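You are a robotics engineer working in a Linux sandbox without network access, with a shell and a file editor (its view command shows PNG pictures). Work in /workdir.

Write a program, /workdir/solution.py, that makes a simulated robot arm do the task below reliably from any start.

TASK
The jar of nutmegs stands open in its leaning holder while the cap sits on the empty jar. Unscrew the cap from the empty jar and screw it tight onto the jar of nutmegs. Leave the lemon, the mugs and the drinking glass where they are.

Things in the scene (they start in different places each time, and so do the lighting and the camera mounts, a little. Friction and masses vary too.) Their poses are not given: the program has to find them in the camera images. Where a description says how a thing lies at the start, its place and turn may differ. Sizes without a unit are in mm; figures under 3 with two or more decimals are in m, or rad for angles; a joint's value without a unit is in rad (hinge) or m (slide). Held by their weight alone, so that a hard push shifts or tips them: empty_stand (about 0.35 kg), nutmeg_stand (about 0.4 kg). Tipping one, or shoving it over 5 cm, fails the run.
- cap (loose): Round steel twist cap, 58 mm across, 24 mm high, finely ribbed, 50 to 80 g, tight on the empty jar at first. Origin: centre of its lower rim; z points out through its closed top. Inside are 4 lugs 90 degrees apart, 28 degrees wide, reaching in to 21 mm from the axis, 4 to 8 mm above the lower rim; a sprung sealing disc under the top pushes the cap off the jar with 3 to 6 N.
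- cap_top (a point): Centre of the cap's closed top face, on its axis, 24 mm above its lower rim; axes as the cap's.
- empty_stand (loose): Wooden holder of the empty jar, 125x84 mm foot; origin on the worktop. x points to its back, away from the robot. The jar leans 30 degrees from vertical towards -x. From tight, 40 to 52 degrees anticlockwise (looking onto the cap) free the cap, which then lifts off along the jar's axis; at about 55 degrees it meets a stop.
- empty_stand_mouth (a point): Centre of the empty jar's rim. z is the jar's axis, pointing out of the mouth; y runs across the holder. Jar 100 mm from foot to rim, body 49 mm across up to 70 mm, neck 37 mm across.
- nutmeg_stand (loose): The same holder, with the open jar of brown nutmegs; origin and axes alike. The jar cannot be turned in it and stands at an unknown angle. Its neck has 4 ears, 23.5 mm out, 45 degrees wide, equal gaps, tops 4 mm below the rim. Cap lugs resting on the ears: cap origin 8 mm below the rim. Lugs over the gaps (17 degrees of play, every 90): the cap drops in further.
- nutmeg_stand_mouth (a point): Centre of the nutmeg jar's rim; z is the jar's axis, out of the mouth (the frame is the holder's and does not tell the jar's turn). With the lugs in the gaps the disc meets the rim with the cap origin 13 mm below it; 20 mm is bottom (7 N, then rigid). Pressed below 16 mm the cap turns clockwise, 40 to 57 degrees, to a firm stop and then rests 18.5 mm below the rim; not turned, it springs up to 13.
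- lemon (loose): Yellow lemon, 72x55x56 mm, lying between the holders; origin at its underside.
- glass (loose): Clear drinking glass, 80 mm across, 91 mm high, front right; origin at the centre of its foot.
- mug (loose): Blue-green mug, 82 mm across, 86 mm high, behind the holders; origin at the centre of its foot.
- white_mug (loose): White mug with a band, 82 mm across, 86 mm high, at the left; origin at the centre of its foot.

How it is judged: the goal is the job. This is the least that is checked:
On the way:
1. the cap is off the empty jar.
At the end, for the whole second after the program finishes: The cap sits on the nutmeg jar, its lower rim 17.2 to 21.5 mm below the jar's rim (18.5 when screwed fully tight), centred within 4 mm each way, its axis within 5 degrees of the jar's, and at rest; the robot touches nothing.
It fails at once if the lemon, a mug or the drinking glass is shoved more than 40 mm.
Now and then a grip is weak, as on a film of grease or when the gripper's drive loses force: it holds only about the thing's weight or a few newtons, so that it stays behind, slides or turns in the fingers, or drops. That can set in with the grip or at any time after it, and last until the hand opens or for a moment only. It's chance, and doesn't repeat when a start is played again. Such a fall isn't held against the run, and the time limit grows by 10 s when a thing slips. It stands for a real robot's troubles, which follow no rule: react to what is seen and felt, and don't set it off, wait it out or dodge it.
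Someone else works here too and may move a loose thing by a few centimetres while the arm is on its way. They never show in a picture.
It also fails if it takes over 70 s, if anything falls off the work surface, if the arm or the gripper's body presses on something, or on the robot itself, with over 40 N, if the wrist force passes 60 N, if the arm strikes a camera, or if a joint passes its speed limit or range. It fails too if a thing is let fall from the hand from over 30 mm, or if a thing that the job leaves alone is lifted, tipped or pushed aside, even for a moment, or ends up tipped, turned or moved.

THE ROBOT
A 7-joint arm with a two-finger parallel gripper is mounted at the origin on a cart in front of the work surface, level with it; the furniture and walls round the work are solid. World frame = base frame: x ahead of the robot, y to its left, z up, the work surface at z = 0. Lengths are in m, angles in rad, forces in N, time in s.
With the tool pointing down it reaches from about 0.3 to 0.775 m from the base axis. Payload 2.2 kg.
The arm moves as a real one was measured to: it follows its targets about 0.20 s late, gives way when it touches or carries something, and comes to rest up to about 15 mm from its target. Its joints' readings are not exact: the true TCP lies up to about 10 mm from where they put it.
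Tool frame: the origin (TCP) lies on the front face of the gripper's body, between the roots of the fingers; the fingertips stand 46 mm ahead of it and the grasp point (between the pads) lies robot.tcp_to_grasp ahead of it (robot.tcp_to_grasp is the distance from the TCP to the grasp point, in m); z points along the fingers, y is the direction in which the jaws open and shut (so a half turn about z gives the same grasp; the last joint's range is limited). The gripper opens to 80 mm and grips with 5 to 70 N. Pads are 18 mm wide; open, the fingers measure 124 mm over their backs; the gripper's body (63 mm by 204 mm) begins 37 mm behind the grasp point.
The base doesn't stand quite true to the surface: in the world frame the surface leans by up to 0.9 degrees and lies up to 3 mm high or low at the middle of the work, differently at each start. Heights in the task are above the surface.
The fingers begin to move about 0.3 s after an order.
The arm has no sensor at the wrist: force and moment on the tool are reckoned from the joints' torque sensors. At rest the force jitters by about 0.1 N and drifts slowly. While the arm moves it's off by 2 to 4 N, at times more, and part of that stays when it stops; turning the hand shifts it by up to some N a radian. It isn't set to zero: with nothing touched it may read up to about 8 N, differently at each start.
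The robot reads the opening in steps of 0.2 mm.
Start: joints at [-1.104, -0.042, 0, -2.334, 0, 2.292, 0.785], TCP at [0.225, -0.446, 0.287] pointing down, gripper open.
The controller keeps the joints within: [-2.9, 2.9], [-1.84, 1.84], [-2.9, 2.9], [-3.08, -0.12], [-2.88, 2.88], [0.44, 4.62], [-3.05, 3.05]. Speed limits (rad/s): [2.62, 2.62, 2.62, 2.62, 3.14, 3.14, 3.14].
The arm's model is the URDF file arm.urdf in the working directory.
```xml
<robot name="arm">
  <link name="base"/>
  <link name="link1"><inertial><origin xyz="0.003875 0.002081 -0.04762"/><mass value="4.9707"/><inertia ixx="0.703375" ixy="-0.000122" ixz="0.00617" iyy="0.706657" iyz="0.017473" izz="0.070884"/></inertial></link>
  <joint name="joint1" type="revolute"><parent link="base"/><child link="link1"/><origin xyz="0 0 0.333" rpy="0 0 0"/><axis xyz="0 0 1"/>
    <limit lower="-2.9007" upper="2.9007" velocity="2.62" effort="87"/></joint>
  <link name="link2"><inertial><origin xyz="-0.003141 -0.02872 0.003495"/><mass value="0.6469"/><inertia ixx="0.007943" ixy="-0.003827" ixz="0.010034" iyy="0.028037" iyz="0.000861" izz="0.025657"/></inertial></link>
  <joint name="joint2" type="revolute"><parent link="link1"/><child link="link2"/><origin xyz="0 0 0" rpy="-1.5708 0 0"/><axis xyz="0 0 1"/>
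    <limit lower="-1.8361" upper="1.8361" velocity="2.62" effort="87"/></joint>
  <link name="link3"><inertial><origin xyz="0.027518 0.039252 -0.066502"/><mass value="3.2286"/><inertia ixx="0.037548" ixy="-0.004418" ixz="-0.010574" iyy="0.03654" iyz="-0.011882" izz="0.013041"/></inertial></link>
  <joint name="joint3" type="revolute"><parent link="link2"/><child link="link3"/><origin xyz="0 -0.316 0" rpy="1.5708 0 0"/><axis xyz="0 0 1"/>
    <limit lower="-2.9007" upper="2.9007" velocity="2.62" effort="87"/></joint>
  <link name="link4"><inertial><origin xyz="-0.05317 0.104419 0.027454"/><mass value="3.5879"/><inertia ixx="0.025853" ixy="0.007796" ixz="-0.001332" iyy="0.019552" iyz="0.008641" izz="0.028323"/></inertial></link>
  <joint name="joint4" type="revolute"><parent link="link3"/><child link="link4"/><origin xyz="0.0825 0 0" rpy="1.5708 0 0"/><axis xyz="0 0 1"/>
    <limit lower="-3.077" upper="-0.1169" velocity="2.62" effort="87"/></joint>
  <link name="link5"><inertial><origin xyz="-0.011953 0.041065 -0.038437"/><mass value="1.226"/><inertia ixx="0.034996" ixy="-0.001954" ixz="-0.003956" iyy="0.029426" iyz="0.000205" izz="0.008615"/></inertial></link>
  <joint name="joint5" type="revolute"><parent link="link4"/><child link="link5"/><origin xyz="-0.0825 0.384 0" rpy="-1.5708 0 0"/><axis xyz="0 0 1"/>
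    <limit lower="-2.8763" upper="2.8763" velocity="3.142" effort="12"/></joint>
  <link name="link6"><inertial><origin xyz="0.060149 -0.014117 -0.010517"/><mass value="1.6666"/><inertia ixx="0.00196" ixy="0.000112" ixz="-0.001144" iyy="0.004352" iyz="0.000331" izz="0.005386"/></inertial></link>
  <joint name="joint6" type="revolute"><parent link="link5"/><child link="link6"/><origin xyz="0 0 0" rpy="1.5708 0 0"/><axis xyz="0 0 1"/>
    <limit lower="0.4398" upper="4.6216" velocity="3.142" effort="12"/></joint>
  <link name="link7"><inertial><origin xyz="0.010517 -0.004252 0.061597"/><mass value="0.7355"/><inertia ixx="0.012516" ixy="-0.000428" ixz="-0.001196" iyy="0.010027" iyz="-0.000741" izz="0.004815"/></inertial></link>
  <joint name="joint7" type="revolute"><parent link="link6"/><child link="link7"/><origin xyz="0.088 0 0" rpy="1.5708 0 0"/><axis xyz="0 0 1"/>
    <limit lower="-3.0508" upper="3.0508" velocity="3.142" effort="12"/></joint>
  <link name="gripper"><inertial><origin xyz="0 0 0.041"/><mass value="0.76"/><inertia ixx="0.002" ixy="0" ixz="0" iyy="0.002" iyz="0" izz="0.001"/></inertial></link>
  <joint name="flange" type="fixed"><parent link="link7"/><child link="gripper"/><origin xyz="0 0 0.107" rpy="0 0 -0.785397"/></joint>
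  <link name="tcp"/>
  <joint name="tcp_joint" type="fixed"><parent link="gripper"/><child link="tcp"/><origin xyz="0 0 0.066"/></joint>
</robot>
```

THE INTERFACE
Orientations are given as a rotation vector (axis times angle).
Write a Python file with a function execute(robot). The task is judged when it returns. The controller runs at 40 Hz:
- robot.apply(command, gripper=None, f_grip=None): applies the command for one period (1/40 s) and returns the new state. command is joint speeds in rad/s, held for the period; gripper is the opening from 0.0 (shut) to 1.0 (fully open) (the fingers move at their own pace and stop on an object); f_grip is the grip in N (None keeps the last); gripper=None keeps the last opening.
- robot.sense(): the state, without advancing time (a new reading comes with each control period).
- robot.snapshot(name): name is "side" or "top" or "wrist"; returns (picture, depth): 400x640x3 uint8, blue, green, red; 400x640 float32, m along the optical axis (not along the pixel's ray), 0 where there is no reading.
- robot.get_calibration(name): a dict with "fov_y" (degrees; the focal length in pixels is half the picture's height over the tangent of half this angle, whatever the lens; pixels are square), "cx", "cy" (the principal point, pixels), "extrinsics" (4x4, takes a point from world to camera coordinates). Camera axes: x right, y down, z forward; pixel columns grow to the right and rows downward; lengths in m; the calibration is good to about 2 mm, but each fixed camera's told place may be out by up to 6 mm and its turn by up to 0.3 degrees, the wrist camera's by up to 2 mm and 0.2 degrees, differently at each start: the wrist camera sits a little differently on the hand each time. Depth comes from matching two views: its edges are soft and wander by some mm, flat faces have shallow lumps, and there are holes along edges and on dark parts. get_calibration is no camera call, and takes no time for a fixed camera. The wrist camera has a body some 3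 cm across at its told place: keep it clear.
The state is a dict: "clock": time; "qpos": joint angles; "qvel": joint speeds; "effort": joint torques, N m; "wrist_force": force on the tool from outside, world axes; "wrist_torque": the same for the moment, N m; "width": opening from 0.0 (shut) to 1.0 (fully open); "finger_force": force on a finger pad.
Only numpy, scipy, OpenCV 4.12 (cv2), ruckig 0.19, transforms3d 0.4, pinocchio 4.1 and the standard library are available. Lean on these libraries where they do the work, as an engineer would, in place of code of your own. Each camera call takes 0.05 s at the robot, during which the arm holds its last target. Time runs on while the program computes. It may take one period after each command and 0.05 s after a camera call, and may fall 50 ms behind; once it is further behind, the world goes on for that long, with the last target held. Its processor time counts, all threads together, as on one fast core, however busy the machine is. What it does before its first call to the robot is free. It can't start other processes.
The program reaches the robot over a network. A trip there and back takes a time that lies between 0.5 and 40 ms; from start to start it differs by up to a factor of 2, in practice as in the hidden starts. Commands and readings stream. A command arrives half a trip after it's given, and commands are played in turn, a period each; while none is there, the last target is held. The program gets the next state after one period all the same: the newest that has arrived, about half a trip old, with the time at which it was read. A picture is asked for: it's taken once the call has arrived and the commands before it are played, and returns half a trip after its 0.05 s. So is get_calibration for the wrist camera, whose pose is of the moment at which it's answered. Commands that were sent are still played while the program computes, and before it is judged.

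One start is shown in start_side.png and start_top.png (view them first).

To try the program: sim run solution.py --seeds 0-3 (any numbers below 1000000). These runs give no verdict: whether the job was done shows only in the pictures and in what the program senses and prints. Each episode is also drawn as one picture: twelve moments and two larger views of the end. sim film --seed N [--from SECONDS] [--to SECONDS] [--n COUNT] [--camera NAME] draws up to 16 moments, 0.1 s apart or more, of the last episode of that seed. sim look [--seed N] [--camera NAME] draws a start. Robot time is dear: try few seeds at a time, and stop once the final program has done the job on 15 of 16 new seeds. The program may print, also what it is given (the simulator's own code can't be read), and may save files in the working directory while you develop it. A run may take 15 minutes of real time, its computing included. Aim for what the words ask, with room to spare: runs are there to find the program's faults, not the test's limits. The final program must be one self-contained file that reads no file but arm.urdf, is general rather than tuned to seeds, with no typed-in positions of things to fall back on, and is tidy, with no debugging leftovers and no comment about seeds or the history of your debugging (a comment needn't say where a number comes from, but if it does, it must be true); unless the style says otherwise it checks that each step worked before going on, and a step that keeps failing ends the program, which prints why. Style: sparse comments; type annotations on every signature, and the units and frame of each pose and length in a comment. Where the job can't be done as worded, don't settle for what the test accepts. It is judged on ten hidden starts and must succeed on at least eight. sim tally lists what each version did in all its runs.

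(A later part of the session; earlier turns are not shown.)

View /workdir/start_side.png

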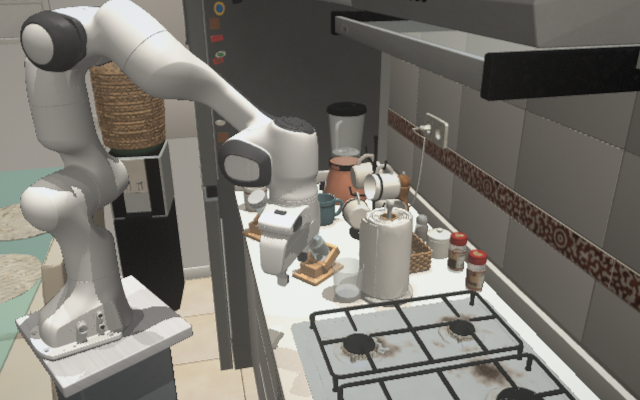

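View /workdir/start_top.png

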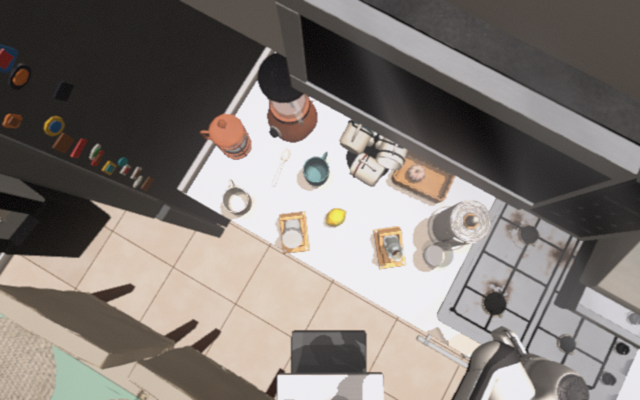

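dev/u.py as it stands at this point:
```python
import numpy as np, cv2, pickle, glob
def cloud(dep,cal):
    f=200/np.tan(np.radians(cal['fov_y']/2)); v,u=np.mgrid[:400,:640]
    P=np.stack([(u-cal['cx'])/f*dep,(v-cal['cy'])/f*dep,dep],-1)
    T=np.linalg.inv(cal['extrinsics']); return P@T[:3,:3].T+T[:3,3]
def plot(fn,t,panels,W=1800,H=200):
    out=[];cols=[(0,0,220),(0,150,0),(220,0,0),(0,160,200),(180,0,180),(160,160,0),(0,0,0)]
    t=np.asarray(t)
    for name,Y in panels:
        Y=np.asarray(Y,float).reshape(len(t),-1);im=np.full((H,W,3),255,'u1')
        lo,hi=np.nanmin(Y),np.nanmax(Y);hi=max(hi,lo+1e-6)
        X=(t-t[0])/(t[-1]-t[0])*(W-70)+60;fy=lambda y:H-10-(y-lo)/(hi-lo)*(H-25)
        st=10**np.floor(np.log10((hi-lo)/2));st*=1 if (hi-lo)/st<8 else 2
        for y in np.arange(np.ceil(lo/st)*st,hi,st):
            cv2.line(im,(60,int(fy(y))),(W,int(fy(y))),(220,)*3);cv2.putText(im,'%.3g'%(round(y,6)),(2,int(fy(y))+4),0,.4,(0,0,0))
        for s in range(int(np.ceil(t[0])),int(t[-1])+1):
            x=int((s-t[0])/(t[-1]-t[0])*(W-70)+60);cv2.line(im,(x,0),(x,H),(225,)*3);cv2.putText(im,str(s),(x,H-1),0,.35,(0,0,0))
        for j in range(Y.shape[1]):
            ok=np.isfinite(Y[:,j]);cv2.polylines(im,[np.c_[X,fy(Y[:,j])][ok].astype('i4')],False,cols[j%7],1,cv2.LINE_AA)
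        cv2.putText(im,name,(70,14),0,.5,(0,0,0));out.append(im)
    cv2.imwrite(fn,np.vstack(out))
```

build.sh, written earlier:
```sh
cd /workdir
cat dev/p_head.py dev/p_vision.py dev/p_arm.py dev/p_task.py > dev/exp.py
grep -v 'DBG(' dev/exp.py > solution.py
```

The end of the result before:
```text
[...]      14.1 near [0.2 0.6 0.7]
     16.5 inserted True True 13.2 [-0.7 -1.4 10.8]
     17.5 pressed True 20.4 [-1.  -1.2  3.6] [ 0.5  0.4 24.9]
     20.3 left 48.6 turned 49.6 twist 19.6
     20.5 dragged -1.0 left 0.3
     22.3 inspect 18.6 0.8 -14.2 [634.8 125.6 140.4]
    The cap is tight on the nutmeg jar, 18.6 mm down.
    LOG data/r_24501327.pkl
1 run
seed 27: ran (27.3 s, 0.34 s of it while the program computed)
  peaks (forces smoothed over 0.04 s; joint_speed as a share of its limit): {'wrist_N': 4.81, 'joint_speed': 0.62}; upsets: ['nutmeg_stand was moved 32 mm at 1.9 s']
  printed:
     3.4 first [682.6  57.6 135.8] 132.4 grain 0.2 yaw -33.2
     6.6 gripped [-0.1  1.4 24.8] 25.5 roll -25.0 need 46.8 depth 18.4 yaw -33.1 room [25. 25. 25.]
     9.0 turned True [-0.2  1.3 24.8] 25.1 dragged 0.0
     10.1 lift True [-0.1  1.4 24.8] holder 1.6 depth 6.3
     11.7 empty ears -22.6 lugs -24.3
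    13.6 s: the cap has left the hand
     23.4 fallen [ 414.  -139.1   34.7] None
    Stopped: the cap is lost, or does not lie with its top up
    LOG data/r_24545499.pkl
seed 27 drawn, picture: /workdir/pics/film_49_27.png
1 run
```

```bash
cd /workdir; python3 dev/pl.py data/r_24545499.pkl 13 28
```

View /workdir/pics/a.png

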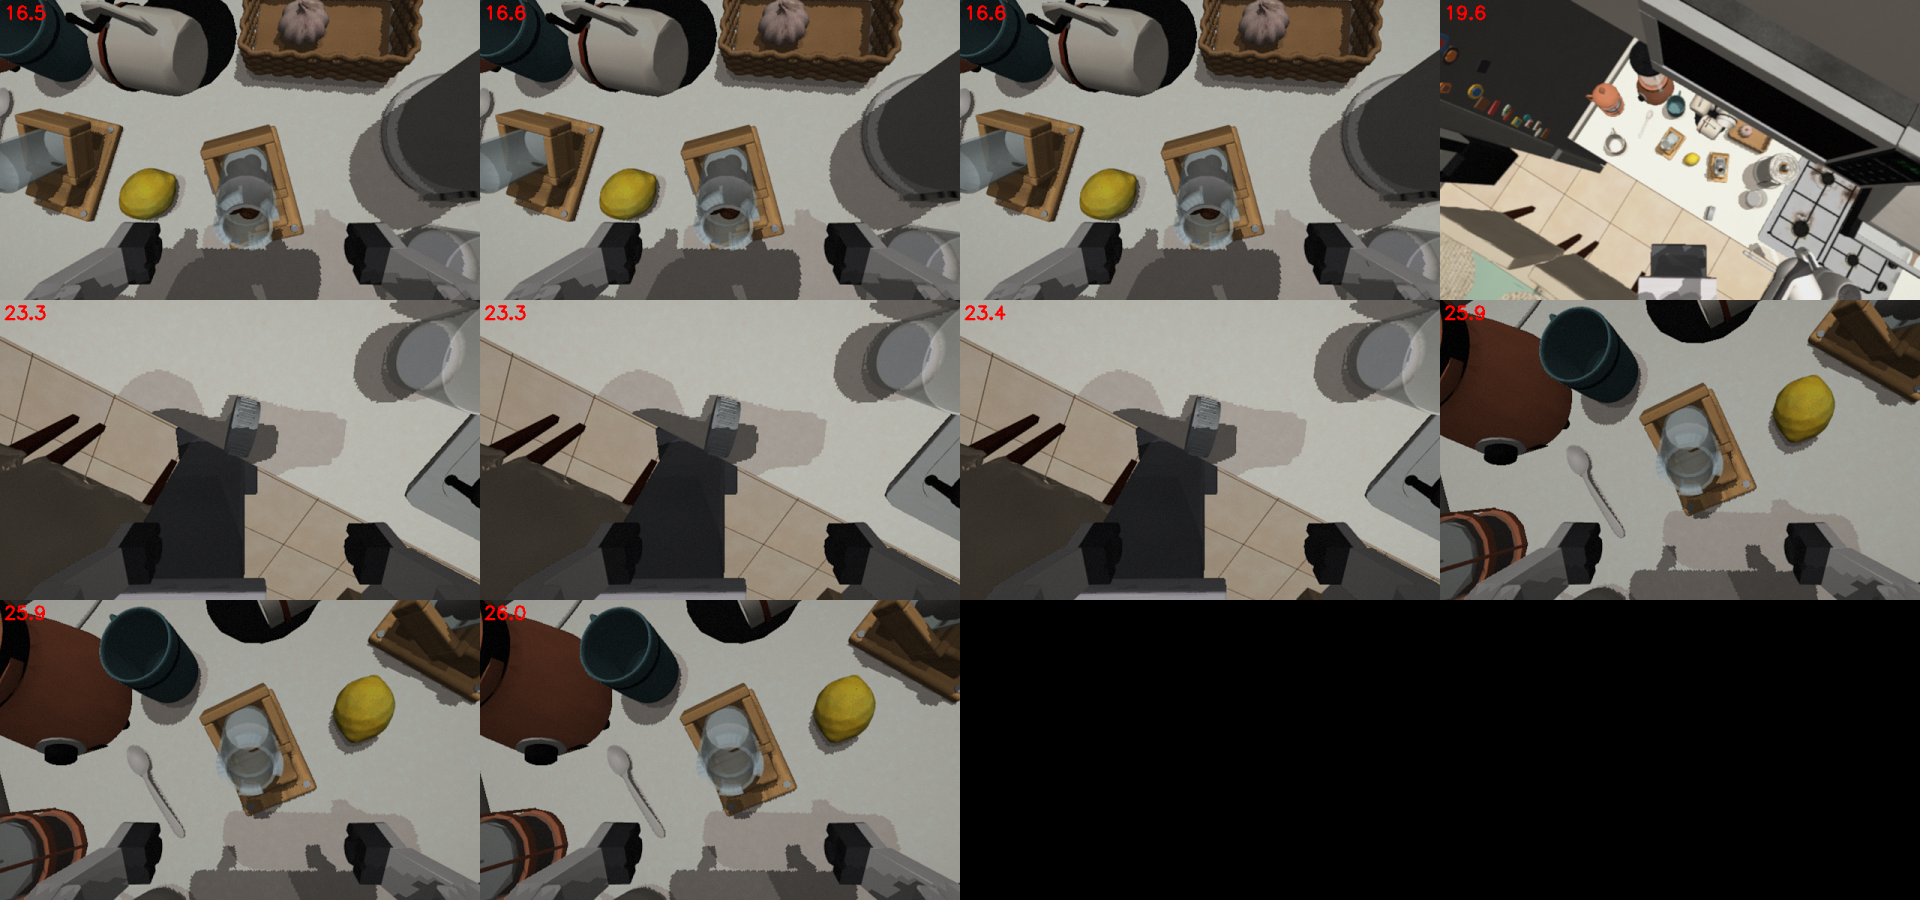

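```bash
cd /workdir; cat > dev/t9.py <<'E'
from u import *
from exp import *
import exp
class R:
    def sense(s): return {'qpos':np.array([-1.104,-.042,0,-2.334,0,2.292,.785])}
np.set_printoptions(precision=2,suppress=True,linewidth=160)
a=Arm(R(),pin.buildModelFromUrdf('arm.urdf'))
for x,y,yaw in((.43,-.11,-.45),(.43,-.11,.4),(.41,-.15,-.4),(.40,-.21,-.3),(.48,0,0),(.7,.06,-.55),(.6,-.26,.5),(.55,.2,.3)):
  j=jar_frame(np.array([x,y,.128]),yaw);o=[]
  for d,s in FAR_VIEWS:
   for r in (0,1.):
    try:o.append(round(a.solve(j@turn(r)@shift(s,0,.049-d)@FLIP)[3],2))
    except Failure:o.append(np.nan)
  print(x,y,yaw,np.array(o),a.solve(over(j,.12,0)))
C=[];ld=exp.line_direction
def f(*k):
    r=ld(*k)
    if len(k[3])>100:C.append(r[1])
    return r
exp.line_direction=f;miss=0;n=0
for fn in sorted(glob.glob('data/r_*')):
  log,shots=pickle.load(open(fn,'rb'))
  for nm,(im,dep),cal,s in shots[1:]:
    if nm=='wrist' and .65<s['width']<.75:
        v=View(im,dep,cal);c=find_cap(v,a.forward(s['qpos'])@FLIP@shift(z=-.025),.03,.7);n+=1
        if c is None or cap_grain(v,c) is None: miss+=1;print(fn,s['clock'],c is None)
print(n,miss,np.percentile(C,[0,1,5,50]))
E
python3 dev/t9.py; cat solution.py | sed -n 1,420p
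```

```text
0.43 -0.11 -0.45 [-2.91 -2.9    nan   nan   nan   nan] [-1.31 -1.    1.44 -2.83  1.67  2.5   0.  ]
0.43 -0.11 0.4 [-2.82 -2.72 -2.89 -2.71 -2.85 -2.76] [-1.67 -1.    1.3  -2.76  1.66  1.9  -1.09]
0.41 -0.15 -0.4 [-2.95 -2.91   nan   nan   nan   nan] [-1.4  -1.    1.38 -2.86  1.73  2.42 -0.23]
0.4 -0.21 -0.3 [-2.9  -2.84   nan -2.91   nan -2.93] [-1.68 -1.    1.36 -2.82  1.76  2.25 -0.56]
0.48 0 0 [-2.82 -2.78 -2.96 -2.87 -2.93 -2.88] [-1.24 -1.    1.45 -2.73  1.74  2.36 -0.31]
0.7 0.06 -0.55 [-2.04 -2.07 -2.14 -2.2  -2.11 -2.14] [-1.83 -1.    1.9  -1.96  1.01  2.56  0.96]
0.6 -0.26 0.5 [-2.05 -1.93 -2.1  -1.89 -2.07 -1.97] [-2.54 -1.    1.73 -2.    1.61  1.78 -1.13]
0.55 0.2 0.3 [-2.5  -2.46 -2.63 -2.56 -2.6  -2.56] [-1.23 -1.    1.64 -2.41  1.69  2.38 -0.2 ]
data/r_23393022.pkl 15.5083 True
data/r_23393022.pkl 16.7667 True
data/r_23393033.pkl 14.5 True
data/r_23492926.pkl 15.8083 True
data/r_23797600.pkl 13.9583 True
data/r_23809626.pkl 16.4833 True
data/r_23809626.pkl 16.55 True
data/r_23809626.pkl 16.8417 True
data/r_23830535.pkl 6.3583 True
data/r_23830535.pkl 6.425 True
data/r_23830535.pkl 6.4917 True
data/r_23830535.pkl 21.7583 True
data/r_23830535.pkl 25.15 True
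data/r_23830535.pkl 25.2167 True
data/r_23830535.pkl 28.1417 True
data/r_23836052.pkl 11.4167 True
data/r_23869040.pkl 7.1583 True
data/r_24282713.pkl 13.7417 True
data/r_24282713.pkl 13.8 True
data/r_24309853.pkl 13.7333 True
data/r_24309853.pkl 13.8 True
data/r_24309853.pkl 32.8333 True
data/r_24309853.pkl 35.1167 True
data/r_24309853.pkl 36.2417 True
281 24 [ 6.15  7.65 15.32 29.34]
"""Move a twist cap from the empty jar to the jar of nutmegs.

Units are m, rad, N and s. A pose is a 4x4 matrix in the base frame unless its comment names another.
Jar and cap poses have z along the axis, out of the mouth; turns about it are positive anticlockwise.
"""
from __future__ import annotations

from collections import Counter, deque
from typing import Any, Callable

import cv2
import numpy as np
import pinocchio as pin
from scipy.interpolate import CubicSpline
from scipy.optimize import least_squares
from scipy.spatial import cKDTree

Array = np.ndarray
DEG = np.pi / 180
UP = np.array([0.0, 0.0, 1.0])

# Lengths in m; depths are of the cap's lower rim below the jar's rim, along the jar's axis.
CAP_RADIUS, CAP_HEIGHT = 0.029, 0.024
NECK_RADIUS, EAR_RADIUS, EAR_DROP = 0.0185, 0.0235, 0.004
DEPTH_ON_EARS, DEPTH_SPRUNG, DEPTH_TIGHT, DEPTH_BOTTOM = 0.008, 0.013, 0.0185, 0.020
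MOUTH_HEIGHT = 0.128  # of the rim's centre over the worktop
CAP_FACE_RADIUS = 0.0282  # as depth shows it, with rounded edges
LEAN = 30 * DEG
EAR_PITCH = 90 * DEG


class Failure(Exception):
    """The job cannot go on."""


class Setback(Exception):
    """A step went wrong and is to be tried again."""


def pose(rotation: Array, position: Array) -> Array:
    result = np.eye(4)
    result[:3, :3], result[:3, 3] = rotation, position
    return result


def shift(x: float = 0.0, y: float = 0.0, z: float = 0.0) -> Array:
    return pose(np.eye(3), np.array([x, y, z]))


def turn(angle: float) -> Array:
    return pose(pin.utils.rotate("z", float(angle)), np.zeros(3))


def local(frame: Array, points: Array) -> Array:
    """Base-frame points (m) expressed in `frame`."""
    return (points - frame[:3, 3].astype(points.dtype)) @ frame[:3, :3].astype(points.dtype)


def frame_on(axis: Array, origin: Array, x_hint: Array) -> Array:
    y = np.cross(axis, x_hint)
    y /= np.linalg.norm(y)
    return pose(np.column_stack([np.cross(y, axis), y, axis]), origin)


def wrap(angle: Any, period: float) -> Any:
    return (angle + period / 2) % period - period / 2


def angle_about(frame: Array, direction: Array) -> float:
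    """Angle from the frame's x to a base-frame direction, about the frame's z."""
    return float(np.arctan2(direction @ frame[:3, 1], direction @ frame[:3, 0]))


def jar_frame(origin: Array, yaw: float, up: Array = UP) -> Array:
    """Pose of a jar's mouth whose holder heads `yaw` on a worktop with normal `up`."""
    level = frame_on(up, origin, np.array([np.cos(yaw), np.sin(yaw), 0.0]))
    return level @ pose(pin.utils.rotate("y", -LEAN), np.zeros(3))


def upright(frame: Array) -> Array:
    """The same origin and z, with x pointing uphill as a leaning jar's does."""
    return frame_on(frame[:3, 2], frame[:3, 3], UP)


def heading(jar: Array) -> float:
    return float(np.arctan2(-jar[1, 2], -jar[0, 2]))


def fit_plane(points: Array, toward: Array, tolerance: float) -> tuple[Array, Array]:
    """Centroid (m) and unit normal of the plane on which most points lie."""
    kept = points = points.astype(float)
    for _ in range(4):
        centre = kept.mean(axis=0)
        normal = np.linalg.eigh(np.cov(kept.T))[1][:, 0]
        distance = np.abs((points - centre) @ normal)
        kept = points[distance <= max(tolerance, np.median(distance))]
    return centre, normal * np.sign(normal @ toward)


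class View:
    """One colour and depth picture, with each pixel's base-frame point (m)."""

    def __init__(self, image: Array, depth: Array, calibration: dict[str, Any]) -> None:
        self.image, self.depth, self.valid = image, depth, depth > 0
        self.focal = depth.shape[0] / 2 / np.tan(calibration["fov_y"] * DEG / 2)
        self.principal = np.array([calibration["cx"], calibration["cy"]])
        self.camera = np.linalg.inv(calibration["extrinsics"])
        u = ((np.arange(depth.shape[1]) - self.principal[0]) / self.focal).astype(np.float32)
        v = ((np.arange(depth.shape[0]) - self.principal[1]) / self.focal).astype(np.float32)
        self.points = cv2.transform(cv2.merge([u * depth, v[:, None] * depth, depth]), self.camera[:3])
        hsv = cv2.cvtColor(image, cv2.COLOR_BGR2HSV)
        self.wood = cv2.inRange(hsv, (6, 85, 25), (22, 255, 255)) > 0
        self.grey = cv2.cvtColor(image, cv2.COLOR_BGR2GRAY).astype(np.float32)

    def coordinates(self, frame: Array) -> Array:
        return cv2.transform(self.points, np.linalg.inv(frame)[:3])

    def rectify(self, layer: Array, frame: Array, half: float, step: float) -> tuple[Array, Array, Array]:
        """Resample a layer on the frame's xy plane (NaN outside the picture); also x and y (m, in frame)."""
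        axis = np.arange(-half, half + step / 2, step)
        x, y = np.meshgrid(axis, axis)
        relative = np.linalg.inv(self.camera) @ frame
        rays = x[..., None] * relative[:3, 0] + y[..., None] * relative[:3, 1] + relative[:3, 3]
        pixels = (rays[..., :2] / rays[..., 2:] * self.focal + self.principal).astype(np.float32)
        return cv2.remap(layer.astype(np.float32), pixels, None, cv2.INTER_LINEAR, borderValue=np.nan), x, y

    def relief(self, frame: Array, half: float, step: float, fill: int = 15) -> tuple[Array, Array, Array]:
        """Height (m) over the frame's xy plane of what is seen through each cell, with holes under `fill` px closed."""
        height = np.where(self.valid, self.coordinates(frame)[..., 2], np.float32(-1))
        closed = cv2.morphologyEx(height, cv2.MORPH_CLOSE, np.ones((fill, fill), np.uint8))
        return self.rectify(np.where(self.valid, height, closed), frame, half, step)


def line_direction(x: Array, y: Array, values: Array, angles: Array, width: float) -> tuple[float, float]:
    """The angle of the normal to the strongest straight lines in `values`, and how far it stands out."""
    def score(angle: float) -> float:
        across = (x * np.cos(angle) + y * np.sin(angle)) / width
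        across -= across.min()
        cell = across.astype(int)
        share = (across - cell) * values
        size = cell.max() + 2
        return float(np.sum((np.bincount(cell, values - share, size) + np.bincount(cell + 1, share, size)) ** 2))

    scores = np.array([score(a) for a in angles])
    fine = angles[scores.argmax()] + np.linspace(-1, 1, 9) * (angles[1] - angles[0])
    return float(max(fine, key=score)), float(scores.max() / (np.median(scores) + 1e-9))


def holder_yaw(view: View, mouth: Array, guess: float, spread: float) -> float:
    """Heading of the holder under `mouth` (m, base frame), from the level edges that run across it."""
    offset = view.coordinates(turn(guess) + shift(*mouth) - np.eye(4))
    holder = (view.valid & view.wood & (np.abs(offset[..., 0] - 0.02) < 0.085) & (np.abs(offset[..., 1]) < 0.06)
              & (offset[..., 2] > -0.15) & (offset[..., 2] < -0.03))
    if holder.sum() < 50:
        return guess
    level = pose(turn(guess)[:3, :3], np.median(view.points[holder], axis=0))
    step = float(np.median(view.depth[holder])) / view.focal
    grey, x, y = view.rectify(np.log(view.grey + 20), level, 0.13, min(step, 0.0015))
    near = view.rectify(cv2.dilate(holder.astype(np.uint8), np.ones((5, 5))), level, 0.13, min(step, 0.0015))[0]
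    edges = cv2.Sobel(grey, cv2.CV_32F, 1, 0)
    use = (near > 0.5) & np.isfinite(edges)
    angles = np.arange(-spread, spread + DEG, 2 * DEG)
    return guess + line_direction(x[use], y[use], edges[use], angles, step)[0]


def find_worktop(view: View) -> Array:
    """Pose of the nearly level plane close to z = 0 that most of the view agrees on."""
    points = view.points[::6, ::6][view.valid[::6, ::6]].astype(float)
    points = points[np.abs(points[:, 2]) < 0.025]
    if len(points) < 100:
        return np.eye(4)
    tolerance = 0.004 * np.median(np.linalg.norm(points - view.camera[:3, 3], axis=1))
    rows = np.column_stack([points[:, :2], np.ones(len(points))])
    picks = np.random.default_rng(0).integers(len(points), size=(150, 3))
    planes = (np.linalg.pinv(rows[picks]) @ points[picks, 2:])[..., 0]
    agree = (np.abs(planes @ rows.T - points[:, 2]) < tolerance) & (np.hypot(*planes[:, :2].T) < 4 * DEG)[:, None]
    plane = planes[agree.sum(axis=1).argmax()]
    for _ in range(4):
        use = np.abs(rows @ plane - points[:, 2]) < 1.5 * tolerance
        plane = np.linalg.lstsq(rows[use], points[use, 2], rcond=None)[0]
    normal = np.r_[-plane[:2], 1.0]
    return frame_on(normal / np.linalg.norm(normal), plane[2] * UP, np.eye(3)[0])


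def holder_points(view: View, mouth: Array) -> Array:
    """Points (m, base frame) on the wood of the holder under `mouth`."""
    inner = cv2.erode((view.wood & view.valid).astype(np.uint8), np.ones((5, 5)))[::2, ::2] > 0
    points = view.points[::2, ::2][inner]
    offset = local(pose(turn(heading(mouth))[:3, :3], mouth[:3, 3]), points)
    return points[(np.abs(offset[:, 0] - 0.02) < 0.1) & (np.abs(offset[:, 1]) < 0.075)
                  & (offset[:, 2] > -0.145) & (offset[:, 2] < -0.02)]


def displacement(before: Array, after: Array) -> float:
    """How far (m) a thing has shifted between two sets of points seen on it."""
    if min(len(before), len(after)) < 50:
        return np.inf
    tree, points, offset = cKDTree(before), after[::len(after) // 400 + 1], np.zeros(3)
    for _ in range(12):
        distance, index = tree.query(points + offset)
        use = distance <= np.percentile(distance, 85)
        offset += 1.5 * np.mean(before[index[use]] - points[use] - offset, axis=0)
    return float(np.linalg.norm(offset))


def find_holders(view: View) -> list[Array]:
    """Rough poses of the jars' tops in the overhead view, the taller first."""
    worktop = find_worktop(view)
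    height = np.where(view.valid, view.coordinates(worktop)[..., 2], -1.0)
    wood = view.points[view.wood & (height > -0.01) & (height < 0.11)]
    tall = cv2.morphologyEx(((height > 0.095) & (height < 0.6)).astype(np.uint8), cv2.MORPH_CLOSE, np.ones((3, 3)))
    count, labels, stats, _ = cv2.connectedComponentsWithStats(tall)
    found = []
    for label in range(1, count):
        if not 60 < stats[label, cv2.CC_STAT_AREA] < 900:
            continue
        blob = (labels == label) & (height > 0.095)
        top = np.percentile(height[blob], 85)
        centre = np.median(view.points[blob], axis=0).astype(float)
        around = wood[:, :2] - centre[:2]
        close = np.linalg.norm(around, axis=1) < 0.065
        sides = np.unique(np.floor(np.arctan2(around[close, 1], around[close, 0]) / (30 * DEG)))
        if top < 0.17 and len(sides) >= 8:
            found.append((close.sum(), top, centre))
    jars = []
    for _, _, centre in sorted(sorted(found, key=lambda f: -f[0])[:2], key=lambda f: -f[1]):
        centre[2] += MOUTH_HEIGHT - local(worktop, centre)[2]
        jar = jar_frame(centre, holder_yaw(view, centre, 0.0, 40 * DEG))
        jar[:2, 3] -= 0.01 * np.array([jar[1, 1], -jar[0, 1]])
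        jars.append(jar)
    return jars


def find_fallen_cap(view: View, before: View) -> list[Array]:
    """Places (m, base frame) where something low and not of wood lies that did not in the view `before`."""
    worktop = find_worktop(view)
    height, earlier = (cv2.medianBlur(np.where(v.valid, v.coordinates(worktop)[..., 2], np.float32(0)), 5)
                       for v in (view, before))
    new = (height > 0.01) & (height < 0.065) & (np.abs(height - earlier) > 0.01) & (view.points[..., 2] > -0.02)
    new &= cv2.cvtColor(view.image, cv2.COLOR_BGR2HSV)[..., 1] < 70
    share = cv2.blur((new & view.valid).astype(np.float32), (13, 13))
    places = []
    while share.max() > 0.45 and len(places) < 3:
        row, column = np.unravel_index(share.argmax(), share.shape)
        window = np.s_[max(0, row - 14):row + 15, max(0, column - 14):column + 15]
        places.append(np.median(view.points[window][(new & view.valid)[window]], axis=0).astype(float))
        share[window] = 0
    return places


def cap_grain(view: View, top: Array) -> float | None:
    """Direction (mod pi, about the frame's z) across the brush marks on the cap's top face."""
    grey, x, y = view.rectify(view.grey, top, CAP_RADIUS, 0.0004)
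    face = (np.abs(view.relief(top, CAP_RADIUS, 0.0004)[0]) < 0.002) & (np.hypot(x, y) < CAP_RADIUS - 0.002)
    grey = np.log(np.nan_to_num(grey) + 5)
    shadow_edge = cv2.morphologyEx(cv2.GaussianBlur(grey, None, 1.2), cv2.MORPH_GRADIENT, np.ones((5, 5))) > 0.09
    face = cv2.erode((face & ~shadow_edge).astype(np.float32), np.ones((5, 5)))
    if face.sum() < 1000:
        return None
    detail = (grey - cv2.GaussianBlur(grey * face, None, 2.5) / (cv2.GaussianBlur(face, None, 2.5) + 1e-9))[face > 0]
    limit = 3 * np.median(np.abs(detail))
    angle, contrast = line_direction(x[face > 0], y[face > 0], np.clip(detail, -limit, limit),
                                     np.arange(-90, 90, 1.5) * DEG, 0.0006)
    return angle if contrast > 3 else None


def fit_disc(view: View, patch: Array, guess: Array) -> Array | None:
    """Pose of the cap's top face through the points `patch`, if their plane ends in a circle of its size."""
    centre, normal = fit_plane(patch, guess[:3, 2], 0.001)
    plane = frame_on(normal, centre, guess[:3, 0])
    height, x, y = view.relief(plane, 0.055, 0.0005)
    face = cv2.medianBlur((np.abs(height) < 0.002).astype(np.uint8), 7)
    outlines = cv2.findContours(face, cv2.RETR_EXTERNAL, cv2.CHAIN_APPROX_NONE)[0]
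    if not outlines:
        return None
    column, row = max(outlines, key=cv2.contourArea)[:, 0].T
    hidden = cv2.dilate(cv2.medianBlur((~(height < 0.003)).astype(np.uint8), 3), np.ones((13, 13))) > 0
    edge = np.column_stack([x[row, column], y[row, column]])[~hidden[row, column]]
    if len(edge) < 60:
        return None

    def misfit(middle: Array) -> Array:
        return np.linalg.norm(edge - middle, axis=1) - CAP_FACE_RADIUS

    middle = least_squares(misfit, np.zeros(2), loss="soft_l1", f_scale=0.001).x
    fit = least_squares(misfit, middle, loss="cauchy", f_scale=0.0006)
    return plane @ shift(*fit.x) if np.mean(np.abs(fit.fun) < 0.0015) > 0.6 else None


def find_cap(view: View, guess: Array, reach: float, tilt: float = 25 * DEG) -> Array | None:
    """Pose of the cap's top face, within `reach` (m) and `tilt` of `guess`, whose x it keeps."""
    weight = cv2.blur(view.valid.astype(np.float32), (7, 7))[::3, ::3]
    smooth = cv2.blur(view.points * view.valid[..., None], (7, 7))[::3, ::3] / (weight[..., None] + 1e-6)
    normals = np.cross(cv2.Sobel(smooth, cv2.CV_32F, 0, 1), cv2.Sobel(smooth, cv2.CV_32F, 1, 0))
    cell_area = np.linalg.norm(normals, axis=2) / 64 + 1e-12
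    flat = ((normals @ guess[:3, 2] / (64 * cell_area) > np.cos(tilt)) & (weight > 0.4) & ~view.wood[::3, ::3]
            & (np.linalg.norm(smooth - guess[:3, 3], axis=2) < reach + CAP_RADIUS))
    count, labels = cv2.connectedComponents(flat.astype(np.uint8), connectivity=4)
    area = np.bincount(labels.ravel(), cell_area.ravel(), count) / (np.pi * CAP_RADIUS ** 2)
    for label in sorted(range(1, count), key=lambda k: -area[k]):
        if 0.15 < area[label] < 1.2:
            top = fit_disc(view, smooth[labels == label], guess)
            if top is not None and np.linalg.norm(top[:3, 3] - guess[:3, 3]) < reach:
                return top
    return None


def mouth_outline(x: Array, y: Array, phase: float) -> Array:
    """Signed distance (m, positive inside) to the outline of the neck and its ears."""
    radius = np.hypot(x, y)
    aside = np.abs(wrap(np.arctan2(y, x) - phase, EAR_PITCH))
    return np.maximum(NECK_RADIUS - radius, np.minimum(EAR_RADIUS - radius, (EAR_PITCH / 4 - aside) * radius))


def fit_mouth(view: View, guess: Array, phase: float | None = None) -> tuple[Array, float] | None:
    """Refine the pose of an open jar's rim; also the angle of its ears, which is kept if given."""
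    mouth = guess
    for half in (0.04, 0.03):
        height, x, y = view.relief(mouth @ shift(z=-EAR_DROP), half, 0.0005, 3)
        known = cv2.erode((height < 0.012).astype(np.uint8), np.ones((13, 13))) > 0
        solid = cv2.GaussianBlur((height > -0.003).astype(np.float32), None, 1)
        eye = local(mouth, view.camera[:3, 3])
        slant = eye[:2] / eye[2]
        x, y, solid = x[known], y[known], solid[known]
        if np.sum(solid > 0.5) < 200:
            return None

        def misfit(p: Array, blur: float, every: int) -> Array:
            dx, dy = x[::every] - p[0], y[::every] - p[1]
            angle = p[2] / EAR_RADIUS if phase is None else phase
            flanks = mouth_outline(dx - 0.003 * slant[0], dy - 0.003 * slant[1], angle)
            rim = NECK_RADIUS - np.hypot(dx + EAR_DROP * slant[0], dy + EAR_DROP * slant[1])
            outline = np.maximum(mouth_outline(dx, dy, angle), np.maximum(flanks, rim))
            trusted = np.clip((np.hypot(dx, dy) - NECK_RADIUS + 0.003) / 0.001, 0, 1)
            return (np.clip(0.5 + (outline - 0.0003) / blur, 0, 1) - solid[::every]) * trusted

        start = np.zeros(3)
        if phase is None:
            start[:2] = np.average(x, weights=solid), np.average(y, weights=solid)
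            spokes = (x - start[0]) + 1j * (y - start[1])
            start[2] = np.angle(np.sum(solid * np.exp(4j * np.angle(spokes)))) / 4 * EAR_RADIUS
        start = least_squares(misfit, start, args=(0.005, 7), max_nfev=12).x
        fit = least_squares(misfit, start, args=(0.002, 3), max_nfev=10)
        ears = fit.x[2] / EAR_RADIUS if phase is None else phase
        mouth = mouth @ shift(*fit.x[:2])
        points = local(mouth, view.points[view.valid])
        points = points[np.abs(points).max(axis=1) < 0.03]
        radius = np.hypot(points[:, 0], points[:, 1])
        on_ear = ((radius > NECK_RADIUS + 0.001) & (mouth_outline(points[:, 0], points[:, 1], ears) > 0.001)
                  & (np.abs(points[:, 2] + EAR_DROP) < 0.008))
        if on_ear.sum() < 30:
            return None
        ray = mouth[:3, 3] - view.camera[:3, 3]
        mouth = shift(*(ray / (ray @ mouth[:3, 2]) * (np.median(points[on_ear, 2]) + EAR_DROP))) @ mouth
    wrong = np.sum(np.abs(fit.fun) > 0.6) / np.sum(solid[::3] > 0.5)
    return (mouth, float(ears)) if wrong < 0.15 else None


def find_mouth(view: View, guess: Array, ceiling: Array) -> tuple[Array, float] | None:
    """Pose of an open jar's rim, some cm from `guess` and under the plane `ceiling`, and its ears' angle."""
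    offset = view.points - guess[:3, 3].astype(np.float32)
    near = view.valid & (np.hypot(offset[..., 0], offset[..., 1]) < 0.085) & (np.abs(offset[..., 2]) < 0.025)
    near &= view.coordinates(ceiling)[..., 2] < 0
    count, labels, stats, _ = cv2.connectedComponentsWithStats(near.astype(np.uint8))
    blobs = [view.points[labels == k] for k in range(1, count) if stats[k, cv2.CC_STAT_AREA] > 500]
    if not blobs:
        return None
    blob = min(blobs, key=lambda b: np.linalg.norm(b.mean(axis=0) - guess[:3, 3]))
    rim = local(guess, blob.astype(float))
    level = np.percentile(rim[:, 2], 96)
    across = np.percentile(rim[rim[:, 2] > level - 0.008, :2], [2, 98], axis=0).mean(axis=0)
    centre = (guess @ shift(*across, level))[:3, 3]
    yaw = holder_yaw(view, centre, heading(guess), 30 * DEG)
    return fit_mouth(view, upright(jar_frame(centre, yaw, find_worktop(view)[:3, 2])))


class Arm:
    """Tracks joint references on the compliant arm by offsetting its targets against friction and lag."""

    DT = 1 / 40
    DELAY = 3  # periods from a command to its effect on the readings
    OPENING = 0.08  # m
    # The arm pulls towards its target with a joint spring plus a spring at the flange (N m/rad, N/m).
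    JOINT_STIFFNESS = np.diag([40.0, 30, 50, 25, 35, 25, 10])
    FLANGE_STIFFNESS = np.diag([400.0, 400, 400, 15, 15, 15])
    JOINT_DAMPING = np.diag([4.0, 6, 5, 5, 3, 2, 1])
    FLANGE_DAMPING = np.diag([37.0, 37, 37, 2, 2, 2])
    DRY_FRICTION = np.array([0.78, 1.1, 0.85, 0.86, 1.19, 0.56, 0.4])  # N m
    VISCOUS_FRICTION = np.array([0.5, 2.0, 0.9, 0.9, 0.75, 0.5, 0.28])  # N m s/rad
    ROTOR_INERTIA = np.diag([0.15, 0.2, 0.16, 0.16, 0.07, 0.04, 0.05])  # kg m^2
    # Elbow swung to the left, which keeps the wrist off its singularity when the tool leans forward.
    POSTURE = np.array([-1.8, -1.0, 1.7, -2.35, 1.8, 2.2, -0.4])

    def __init__(self, robot: Any, model: pin.Model) -> None:
        self.robot, self.model, self.data = robot, model, model.createData()
        self.tcp_id, self.flange_id = model.getFrameId("tcp"), model.getFrameId("gripper")
        self.state = robot.sense()
        self.home = self.target = self.reference = np.array(self.state["qpos"])
        self.past = deque([self.reference] * (self.DELAY + 1), maxlen=self.DELAY + 1)
        self.sent = deque(self.past, maxlen=self.DELAY + 1)
        self.velocity, self.speed = np.zeros(7), np.zeros(7)  # of the reference, and as last read
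        self.drive, self.creep = np.zeros(7), np.zeros(7)  # shares of dry friction being overcome
        self.load = np.zeros(7)  # N m: standing torque on the joints, learnt in free motion
        self.twist = 0.0  # N m: extra torque against the last joint while it turns
        self.push = np.zeros(3)  # N, base frame: force to exert with the tool
        self.touching = False
        self.opening, self.grip = 1.0, 40.0

    def forward(self, q: Array) -> Array:
        pin.framesForwardKinematics(self.model, self.data, q)
        return self.data.oMf[self.tcp_id].homogeneous

    def jacobian(self, q: Array, frame: int) -> Array:
        return pin.computeFrameJacobian(self.model, self.data, q, frame, pin.LOCAL_WORLD_ALIGNED)

    def inverse(self, goal: Array, q: Array, repose: bool = False) -> Array:
        """Joints near `q` that put the TCP at `goal`; `repose` also restores the elbow's swing."""
        for _ in range(100):
            now = self.forward(q)
            error = np.r_[goal[:3, 3] - now[:3, 3], pin.log3(goal[:3, :3] @ now[:3, :3].T)]
```

```bash
cd /workdir; cat > dev/t10.py <<'E'
from u import *
from exp import *
import exp
m=pin.buildModelFromUrdf('arm.urdf');D=m.createData()
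def fk(q):pin.framesForwardKinematics(m,D,q);return D.oMf[m.getFrameId('tcp')].homogeneous
rows=[]
for f,t in(('23393022',15.5083),('23393033',14.5),('23809626',16.55),('23830535',6.425),('23830535',25.15),('23869040',7.1583),('24309853',35.1167),('23836052',11.4167)):
    log,shots=pickle.load(open('data/r_%s.pkl'%f,'rb'));n,(im,dep),cal,s=min(shots,key=lambda x:abs(x[3]['clock']-t));v=View(im,dep,cal)
    g=fk(s['qpos'])@FLIP@shift(z=-.025);h=v.relief(g,.055,.0005)[0]
    hh=cv2.applyColorMap(np.clip((np.nan_to_num(h,nan=1)+.008)/.016*255,0,255).astype('u1'),cv2.COLORMAP_JET)
    a=im[179:,210:431].copy();b=a.copy();b[dep[179:,210:431]==0]=(0,0,255);b[v.wood[179:,210:431]]=(0,255,0)
    rows.append(np.hstack([a,b,hh]))
    o=exp.least_squares
    def ls(*k,**kw):
        r=o(*k,**kw);print('  ',len(r.fun),np.mean(abs(r.fun)<.0015).round(2),r.x.round(4),end='');return r
    exp.least_squares=ls;print(find_cap(v,g,.03,.7) is not None);exp.least_squares=o
cv2.imwrite('pics/a.png',np.vstack([np.hstack(rows[i:i+2]) for i in range(0,8,2)]))
E
python3 dev/t10.py
```

View /workdir/pics/a.png

```text
False
False
False
   241 0.6 [-0.0065  0.0001]   241 0.6 [-0.0066  0.0001]False
   268 0.56 [-0.0063  0.0007]   268 0.54 [-0.0064  0.0002]False
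False
False
False
```

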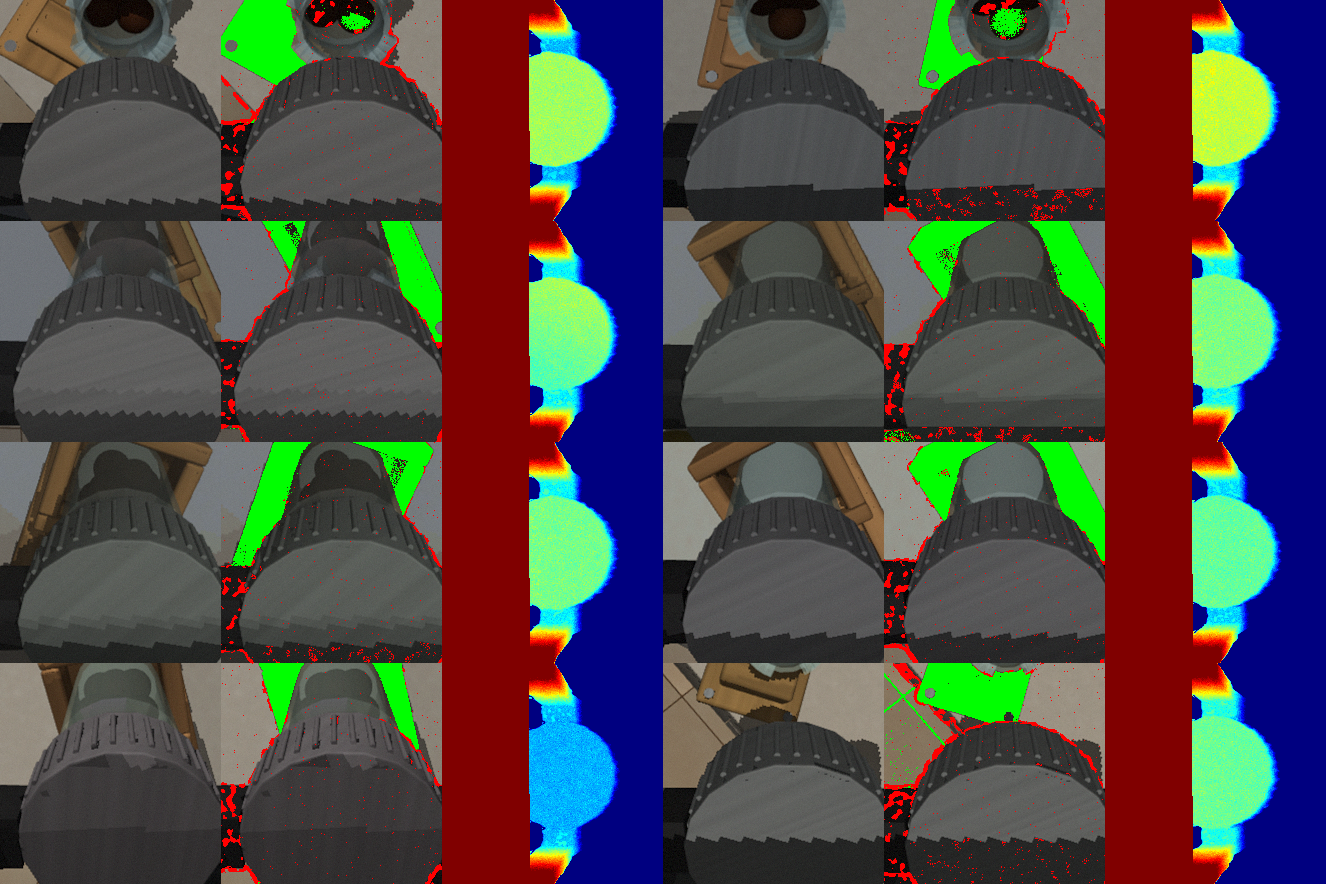

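```bash
cd /workdir; sed -i 's/^    for label in sorted(range(1, count), key=lambda k: -area\[k\]):/    print(np.sort(area[1:])[::-1][:3].round(2),end="")\n&/' dev/exp.py; python3 dev/t10.py
python3 - <<'E'
s=open('dev/p_vision.py').read()
s=s.replace('''    area = np.bincount(labels.ravel(), cell_area.ravel(), count) / (np.pi * CAP_RADIUS ** 2)
''','''    usual = 2 * (3 * view.depth[::3, ::3] / view.focal) ** 2 + 1e-6
    area = np.bincount(labels.ravel(), np.minimum(cell_area, usual).ravel(), count) / (np.pi * CAP_RADIUS ** 2)
''').replace("if 0.15 < area[label] < 1.2:","if 0.15 < area[label] < 1.6:")
a=s.index('    middle = least_squares(misfit, np.zeros(2)'); b=s.index('def find_cap')
s=s[:a]+'''    nearby = np.stack(np.meshgrid(*[np.arange(-0.02, 0.021, 0.001)] * 2), axis=-1).reshape(-1, 1, 2)
    votes = np.sum(np.abs(np.linalg.norm(edge[::3] - nearby, axis=2) - CAP_FACE_RADIUS) < 0.001, axis=1)
    fit = least_squares(misfit, nearby[votes.argmax(), 0], loss="cauchy", f_scale=0.0005)
    arc = np.sum(np.abs(fit.fun) < 0.0012) * 0.0005 / CAP_FACE_RADIUS
    inside = (np.hypot(x - fit.x[0], y - fit.x[1]) < CAP_FACE_RADIUS - 0.002) & ~hidden
    return plane @ shift(*fit.x) if arc > 100 * DEG and face[inside].mean() > 0.9 else None


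'''+s[b:]
open('dev/p_vision.py','w').write(s)
E
sh dev/build.sh; python3 dev/t10.py
cat > dev/t11.py <<'E'
from u import *
from exp import *
import exp2,time
m=pin.buildModelFromUrdf('arm.urdf');D=m.createData()
def fk(q):pin.framesForwardKinematics(m,D,q);return D.oMf[m.getFrameId('tcp')].homogeneous
np.set_printoptions(precision=2,suppress=True,linewidth=160)
n=0;dd=[];T0=0
for fn in sorted(glob.glob('data/r_*')):
  log,shots=pickle.load(open(fn,'rb'));H=[]
  for nm,(im,dep),cal,s in shots[1:]:
    if nm!='wrist':continue
    v=View(im,dep,cal);T=fk(s['qpos'])@FLIP;inh=.65<s['width']<.75
    k=(T@shift(z=-.025),.03,.7) if inh else (T@shift(z=-.07),.08,.6)
    t=time.time();c=find_cap(v,*k);T0+=time.time()-t;o=exp2.find_cap(v,*k);n+=1
    if c is None and inh or (c is None)!=(o is None) and not inh: print(fn,s['clock'],inh,c is None,o is None)
    if c is not None and o is not None: dd.append(distance(c,o)*1e3)
    if c is not None and inh:H.append(local(T,c[:3,3])*1e3)
  if len(H)>2 and np.abs(np.diff(H,axis=0)).max()>.5: print('  jump',fn,np.abs(np.diff(H,axis=0)).max(1))
print(n,np.percentile(dd,[50,95,100]),T0/n)
E
OMP_NUM_THREADS=1 python3 dev/t11.py
```

```text
[1.93 0.03 0.  ]False
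[1.65 0.   0.  ]False
[1.55]False
[0.95]   241 0.6 [-0.0065  0.0001]   241 0.6 [-0.0066  0.0001]False
[0.91]   268 0.56 [-0.0063  0.0007]   268 0.54 [-0.0064  0.0002]False
[1.51 0.  ]False
[1.8]False
[1.53]False
   193 1.0 [-0.0069 -0.    ]True
   189 1.0 [-0.0074  0.0001]True
   210 0.81 [-0.006  -0.0007]True
   241 0.6 [-0.0066  0.0001]True
   268 0.54 [-0.0064  0.0002]True
   227 0.78 [-0.0063  0.0001]True
   233 0.66 [-0.0041  0.0003]True
   221 0.62 [-0.0065  0.0012]True
  jump data/r_23506048.pkl [0.13 0.03 0.33 0.02 0.07 0.05 2.75]
  jump data/r_23809626.pkl [0.81 0.06 0.11 0.04 0.07 0.09 0.05 0.02 0.01 0.13 0.12 0.07 0.06 0.12]
  jump data/r_23830535.pkl [0.1  0.09 3.66 3.47 0.06 0.09 0.04 0.16 0.07 0.02 0.04 0.05 0.23 0.3  0.14 0.06 0.09]
  jump data/r_24231382.pkl [ 0.09  0.05  0.05  0.16  0.01  0.06  0.01  0.02 11.83 11.89  0.1   0.11]
data/r_24282713.pkl 13.7417 True True True
data/r_24282713.pkl 13.8 True True True
  jump data/r_24299285.pkl [7.48 8.   0.05 0.06]
data/r_24309853.pkl 13.7333 True True True
data/r_24309853.pkl 13.8 True True True
  jump data/r_24309853.pkl [0.15 0.03 0.06 2.86 0.03 0.14 0.09 0.02 0.03 0.04 0.06 0.04 0.04]
476 [0.01 0.15 1.66] 0.01545784403296078
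```

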